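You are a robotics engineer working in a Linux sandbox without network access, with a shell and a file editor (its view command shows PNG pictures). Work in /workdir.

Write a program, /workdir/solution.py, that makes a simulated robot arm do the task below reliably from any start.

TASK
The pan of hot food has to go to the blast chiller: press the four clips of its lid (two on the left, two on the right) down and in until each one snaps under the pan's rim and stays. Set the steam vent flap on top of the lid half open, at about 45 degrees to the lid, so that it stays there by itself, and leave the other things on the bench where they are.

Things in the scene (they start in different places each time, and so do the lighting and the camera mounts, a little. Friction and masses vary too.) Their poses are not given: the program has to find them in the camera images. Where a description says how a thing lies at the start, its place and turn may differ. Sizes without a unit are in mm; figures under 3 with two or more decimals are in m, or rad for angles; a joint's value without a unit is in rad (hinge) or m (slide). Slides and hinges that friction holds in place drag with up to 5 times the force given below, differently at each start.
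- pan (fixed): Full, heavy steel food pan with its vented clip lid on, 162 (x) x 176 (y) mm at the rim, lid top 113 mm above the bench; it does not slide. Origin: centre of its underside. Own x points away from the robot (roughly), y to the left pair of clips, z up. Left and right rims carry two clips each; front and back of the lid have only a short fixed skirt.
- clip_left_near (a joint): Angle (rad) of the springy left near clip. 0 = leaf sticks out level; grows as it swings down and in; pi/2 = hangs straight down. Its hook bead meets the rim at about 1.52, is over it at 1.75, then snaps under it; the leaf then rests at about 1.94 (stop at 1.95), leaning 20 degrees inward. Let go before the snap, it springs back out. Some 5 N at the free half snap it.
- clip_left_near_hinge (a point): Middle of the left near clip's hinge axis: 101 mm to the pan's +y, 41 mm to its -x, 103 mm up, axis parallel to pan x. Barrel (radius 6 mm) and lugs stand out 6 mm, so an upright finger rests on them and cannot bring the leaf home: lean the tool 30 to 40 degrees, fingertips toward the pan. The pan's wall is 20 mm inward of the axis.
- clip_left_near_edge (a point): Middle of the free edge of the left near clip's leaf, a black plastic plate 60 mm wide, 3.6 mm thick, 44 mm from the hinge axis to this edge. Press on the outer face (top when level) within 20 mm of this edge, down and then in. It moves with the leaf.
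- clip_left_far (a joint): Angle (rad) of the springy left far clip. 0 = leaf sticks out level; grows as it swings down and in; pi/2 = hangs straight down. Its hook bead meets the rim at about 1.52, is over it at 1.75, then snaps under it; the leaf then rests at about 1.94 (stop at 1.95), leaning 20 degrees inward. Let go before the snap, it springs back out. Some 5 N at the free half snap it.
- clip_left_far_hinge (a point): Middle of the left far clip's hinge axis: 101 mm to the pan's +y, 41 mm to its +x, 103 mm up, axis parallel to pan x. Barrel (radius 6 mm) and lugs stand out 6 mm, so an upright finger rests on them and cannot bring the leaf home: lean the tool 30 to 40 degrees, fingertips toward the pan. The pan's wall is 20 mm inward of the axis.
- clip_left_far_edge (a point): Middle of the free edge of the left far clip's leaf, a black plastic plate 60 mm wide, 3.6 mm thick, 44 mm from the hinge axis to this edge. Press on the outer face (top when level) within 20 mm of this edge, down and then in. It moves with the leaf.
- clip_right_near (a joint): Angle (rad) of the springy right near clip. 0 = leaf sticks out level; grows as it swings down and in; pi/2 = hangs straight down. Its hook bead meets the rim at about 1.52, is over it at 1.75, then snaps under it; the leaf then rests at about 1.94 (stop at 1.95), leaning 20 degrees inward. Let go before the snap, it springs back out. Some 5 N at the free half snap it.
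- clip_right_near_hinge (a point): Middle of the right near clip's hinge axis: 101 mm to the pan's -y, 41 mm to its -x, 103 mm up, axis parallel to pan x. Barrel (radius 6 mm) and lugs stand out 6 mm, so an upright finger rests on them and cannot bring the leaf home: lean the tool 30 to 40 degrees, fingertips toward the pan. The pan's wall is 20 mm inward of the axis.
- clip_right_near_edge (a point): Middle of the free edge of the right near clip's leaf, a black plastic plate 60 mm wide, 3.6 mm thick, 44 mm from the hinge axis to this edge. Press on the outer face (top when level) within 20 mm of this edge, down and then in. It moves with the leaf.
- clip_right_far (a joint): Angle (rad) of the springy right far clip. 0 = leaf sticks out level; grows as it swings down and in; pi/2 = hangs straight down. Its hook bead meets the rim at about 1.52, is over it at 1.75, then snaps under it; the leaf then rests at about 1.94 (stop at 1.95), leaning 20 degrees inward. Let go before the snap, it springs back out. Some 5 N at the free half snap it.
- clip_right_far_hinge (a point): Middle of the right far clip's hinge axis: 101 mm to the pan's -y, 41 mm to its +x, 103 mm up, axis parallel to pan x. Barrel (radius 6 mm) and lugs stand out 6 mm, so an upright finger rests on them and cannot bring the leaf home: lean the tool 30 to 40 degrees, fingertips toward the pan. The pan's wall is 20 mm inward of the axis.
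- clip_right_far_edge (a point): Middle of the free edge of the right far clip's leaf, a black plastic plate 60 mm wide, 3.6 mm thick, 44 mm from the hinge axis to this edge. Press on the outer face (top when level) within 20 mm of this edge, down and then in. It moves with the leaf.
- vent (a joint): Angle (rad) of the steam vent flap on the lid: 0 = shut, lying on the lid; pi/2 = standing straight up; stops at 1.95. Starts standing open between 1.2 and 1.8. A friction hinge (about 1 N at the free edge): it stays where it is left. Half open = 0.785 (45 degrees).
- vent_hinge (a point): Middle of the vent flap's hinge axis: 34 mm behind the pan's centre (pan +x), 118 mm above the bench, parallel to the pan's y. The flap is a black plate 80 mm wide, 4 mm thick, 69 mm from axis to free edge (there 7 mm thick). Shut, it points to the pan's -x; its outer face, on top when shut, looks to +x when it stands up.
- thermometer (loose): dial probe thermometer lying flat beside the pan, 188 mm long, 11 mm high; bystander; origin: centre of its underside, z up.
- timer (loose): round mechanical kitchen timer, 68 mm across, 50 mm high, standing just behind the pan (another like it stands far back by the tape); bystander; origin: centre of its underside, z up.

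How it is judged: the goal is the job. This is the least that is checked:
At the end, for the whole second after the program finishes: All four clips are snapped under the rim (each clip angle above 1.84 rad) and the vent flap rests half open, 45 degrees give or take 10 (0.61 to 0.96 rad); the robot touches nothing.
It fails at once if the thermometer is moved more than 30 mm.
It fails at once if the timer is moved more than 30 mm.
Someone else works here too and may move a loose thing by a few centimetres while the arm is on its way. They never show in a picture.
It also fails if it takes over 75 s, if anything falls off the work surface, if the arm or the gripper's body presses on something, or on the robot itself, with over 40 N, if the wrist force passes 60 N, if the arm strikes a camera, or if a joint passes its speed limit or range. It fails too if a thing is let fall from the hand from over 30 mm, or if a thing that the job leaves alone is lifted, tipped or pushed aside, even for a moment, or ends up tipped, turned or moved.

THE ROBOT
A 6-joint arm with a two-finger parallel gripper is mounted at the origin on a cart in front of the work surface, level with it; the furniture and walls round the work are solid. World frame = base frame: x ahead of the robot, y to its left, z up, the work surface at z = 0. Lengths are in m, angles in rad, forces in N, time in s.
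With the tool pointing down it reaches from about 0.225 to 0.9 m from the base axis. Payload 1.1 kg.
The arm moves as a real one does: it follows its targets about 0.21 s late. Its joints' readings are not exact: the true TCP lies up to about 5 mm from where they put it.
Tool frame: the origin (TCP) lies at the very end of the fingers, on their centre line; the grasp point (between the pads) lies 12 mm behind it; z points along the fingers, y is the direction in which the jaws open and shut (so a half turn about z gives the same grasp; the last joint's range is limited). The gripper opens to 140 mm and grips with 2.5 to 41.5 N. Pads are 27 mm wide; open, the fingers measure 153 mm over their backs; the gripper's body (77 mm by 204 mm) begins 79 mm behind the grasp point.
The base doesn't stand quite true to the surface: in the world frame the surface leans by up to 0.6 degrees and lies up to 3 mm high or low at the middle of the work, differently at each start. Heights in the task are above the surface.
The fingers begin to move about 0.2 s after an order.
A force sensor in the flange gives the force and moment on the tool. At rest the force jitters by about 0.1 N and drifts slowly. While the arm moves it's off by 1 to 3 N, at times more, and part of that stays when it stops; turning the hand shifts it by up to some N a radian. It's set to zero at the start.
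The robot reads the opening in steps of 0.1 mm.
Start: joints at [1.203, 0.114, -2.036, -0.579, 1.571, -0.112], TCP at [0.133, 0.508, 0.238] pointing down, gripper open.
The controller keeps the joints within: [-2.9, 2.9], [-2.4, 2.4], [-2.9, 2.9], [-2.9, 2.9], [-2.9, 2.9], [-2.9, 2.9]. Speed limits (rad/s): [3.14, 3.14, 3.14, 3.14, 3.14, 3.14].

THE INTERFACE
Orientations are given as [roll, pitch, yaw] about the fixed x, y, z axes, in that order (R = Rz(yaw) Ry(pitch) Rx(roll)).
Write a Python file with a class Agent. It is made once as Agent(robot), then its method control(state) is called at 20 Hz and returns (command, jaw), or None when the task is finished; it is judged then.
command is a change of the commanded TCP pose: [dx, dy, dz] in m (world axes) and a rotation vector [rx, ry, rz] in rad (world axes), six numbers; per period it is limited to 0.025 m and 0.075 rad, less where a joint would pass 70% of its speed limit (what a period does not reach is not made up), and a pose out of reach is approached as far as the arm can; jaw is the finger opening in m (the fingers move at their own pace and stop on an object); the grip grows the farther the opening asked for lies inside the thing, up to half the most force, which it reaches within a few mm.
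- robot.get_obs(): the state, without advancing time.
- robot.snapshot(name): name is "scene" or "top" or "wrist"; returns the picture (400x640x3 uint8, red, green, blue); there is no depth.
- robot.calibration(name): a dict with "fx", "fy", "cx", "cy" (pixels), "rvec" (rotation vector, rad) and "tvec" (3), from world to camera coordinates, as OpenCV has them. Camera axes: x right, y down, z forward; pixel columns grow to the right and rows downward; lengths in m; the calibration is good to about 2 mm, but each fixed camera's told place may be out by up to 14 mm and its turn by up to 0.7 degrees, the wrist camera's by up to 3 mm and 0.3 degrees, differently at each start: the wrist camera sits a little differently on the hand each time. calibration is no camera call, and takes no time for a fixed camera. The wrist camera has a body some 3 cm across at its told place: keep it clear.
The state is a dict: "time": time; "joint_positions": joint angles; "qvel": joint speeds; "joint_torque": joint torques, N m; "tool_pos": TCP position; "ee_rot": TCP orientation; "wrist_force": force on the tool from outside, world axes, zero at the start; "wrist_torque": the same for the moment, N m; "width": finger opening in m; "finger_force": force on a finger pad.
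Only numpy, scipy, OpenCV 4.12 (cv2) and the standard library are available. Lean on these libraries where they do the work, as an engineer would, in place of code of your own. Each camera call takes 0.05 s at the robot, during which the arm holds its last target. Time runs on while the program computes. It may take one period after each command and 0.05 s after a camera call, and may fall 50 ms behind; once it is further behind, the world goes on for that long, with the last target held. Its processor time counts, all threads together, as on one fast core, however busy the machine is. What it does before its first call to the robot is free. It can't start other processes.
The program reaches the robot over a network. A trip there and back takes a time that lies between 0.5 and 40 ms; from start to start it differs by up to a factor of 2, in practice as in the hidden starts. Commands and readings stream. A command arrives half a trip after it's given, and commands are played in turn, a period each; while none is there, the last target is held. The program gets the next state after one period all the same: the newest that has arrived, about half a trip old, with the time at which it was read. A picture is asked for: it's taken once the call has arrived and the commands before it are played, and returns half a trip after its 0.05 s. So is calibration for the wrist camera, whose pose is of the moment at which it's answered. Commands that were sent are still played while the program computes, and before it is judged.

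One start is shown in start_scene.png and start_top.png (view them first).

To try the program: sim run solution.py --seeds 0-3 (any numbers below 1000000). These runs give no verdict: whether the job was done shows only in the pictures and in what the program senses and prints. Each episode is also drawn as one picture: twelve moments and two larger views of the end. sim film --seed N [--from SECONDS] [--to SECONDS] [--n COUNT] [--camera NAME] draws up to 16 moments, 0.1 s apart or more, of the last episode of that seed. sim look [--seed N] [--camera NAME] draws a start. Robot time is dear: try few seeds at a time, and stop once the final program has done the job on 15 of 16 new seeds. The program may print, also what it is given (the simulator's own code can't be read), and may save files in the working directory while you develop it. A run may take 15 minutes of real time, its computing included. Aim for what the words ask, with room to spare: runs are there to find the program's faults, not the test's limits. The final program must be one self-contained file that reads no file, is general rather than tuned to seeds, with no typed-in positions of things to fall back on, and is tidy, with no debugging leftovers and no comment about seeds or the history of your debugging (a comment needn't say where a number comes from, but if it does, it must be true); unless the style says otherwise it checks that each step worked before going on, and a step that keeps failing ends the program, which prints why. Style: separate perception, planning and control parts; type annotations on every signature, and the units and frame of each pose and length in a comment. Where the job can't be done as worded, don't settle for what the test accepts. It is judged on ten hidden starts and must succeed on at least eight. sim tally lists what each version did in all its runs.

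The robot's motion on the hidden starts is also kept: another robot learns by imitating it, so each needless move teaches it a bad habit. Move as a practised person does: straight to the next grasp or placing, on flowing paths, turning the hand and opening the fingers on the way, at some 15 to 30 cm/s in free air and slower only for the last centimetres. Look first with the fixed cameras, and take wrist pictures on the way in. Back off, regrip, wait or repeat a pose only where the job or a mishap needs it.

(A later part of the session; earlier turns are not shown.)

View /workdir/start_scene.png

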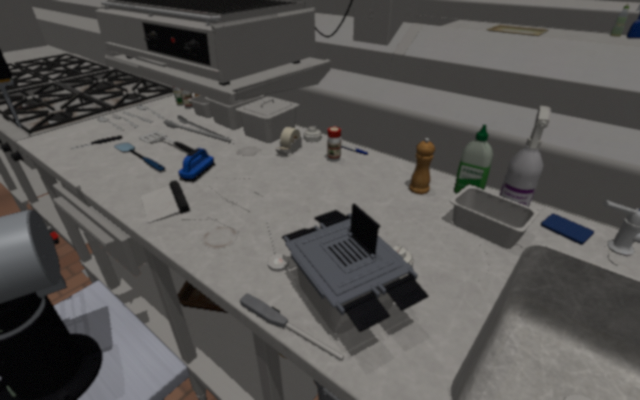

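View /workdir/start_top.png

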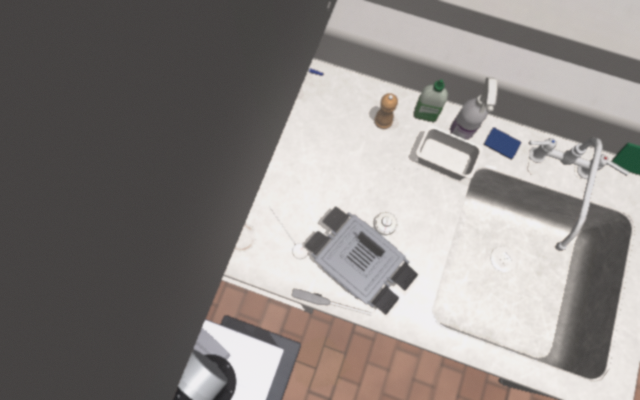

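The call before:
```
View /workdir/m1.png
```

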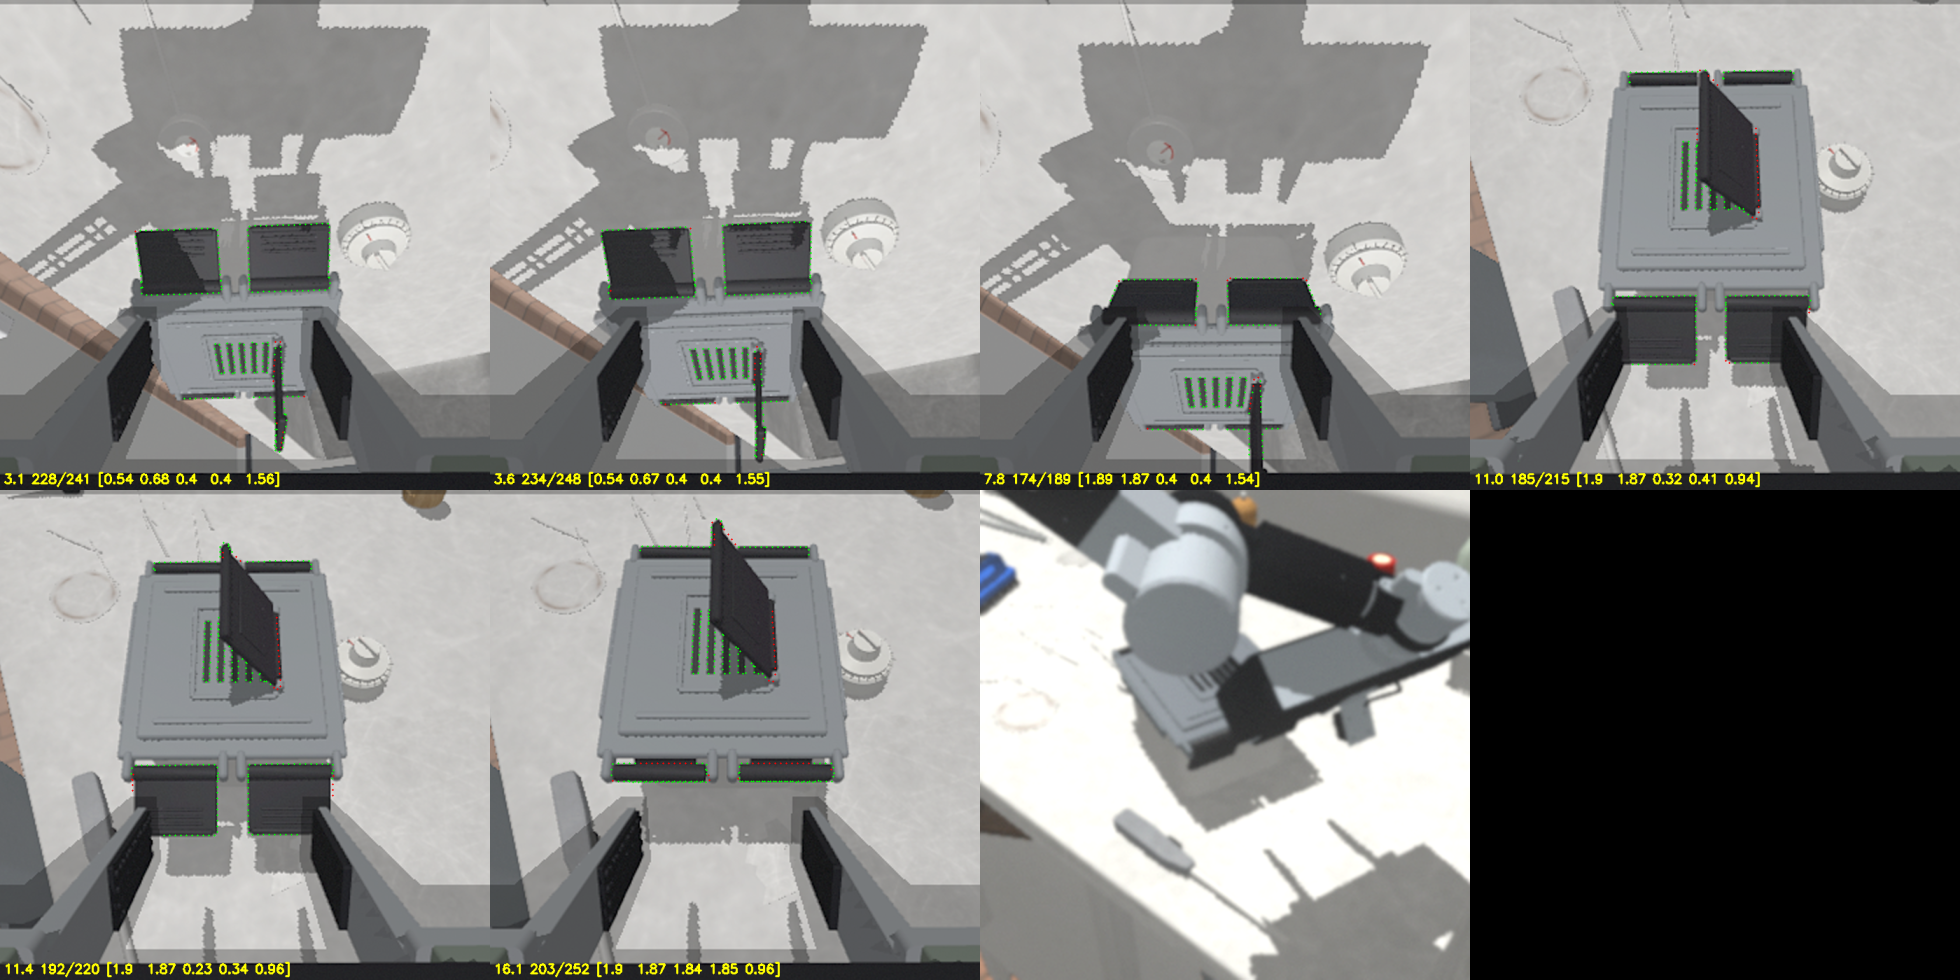

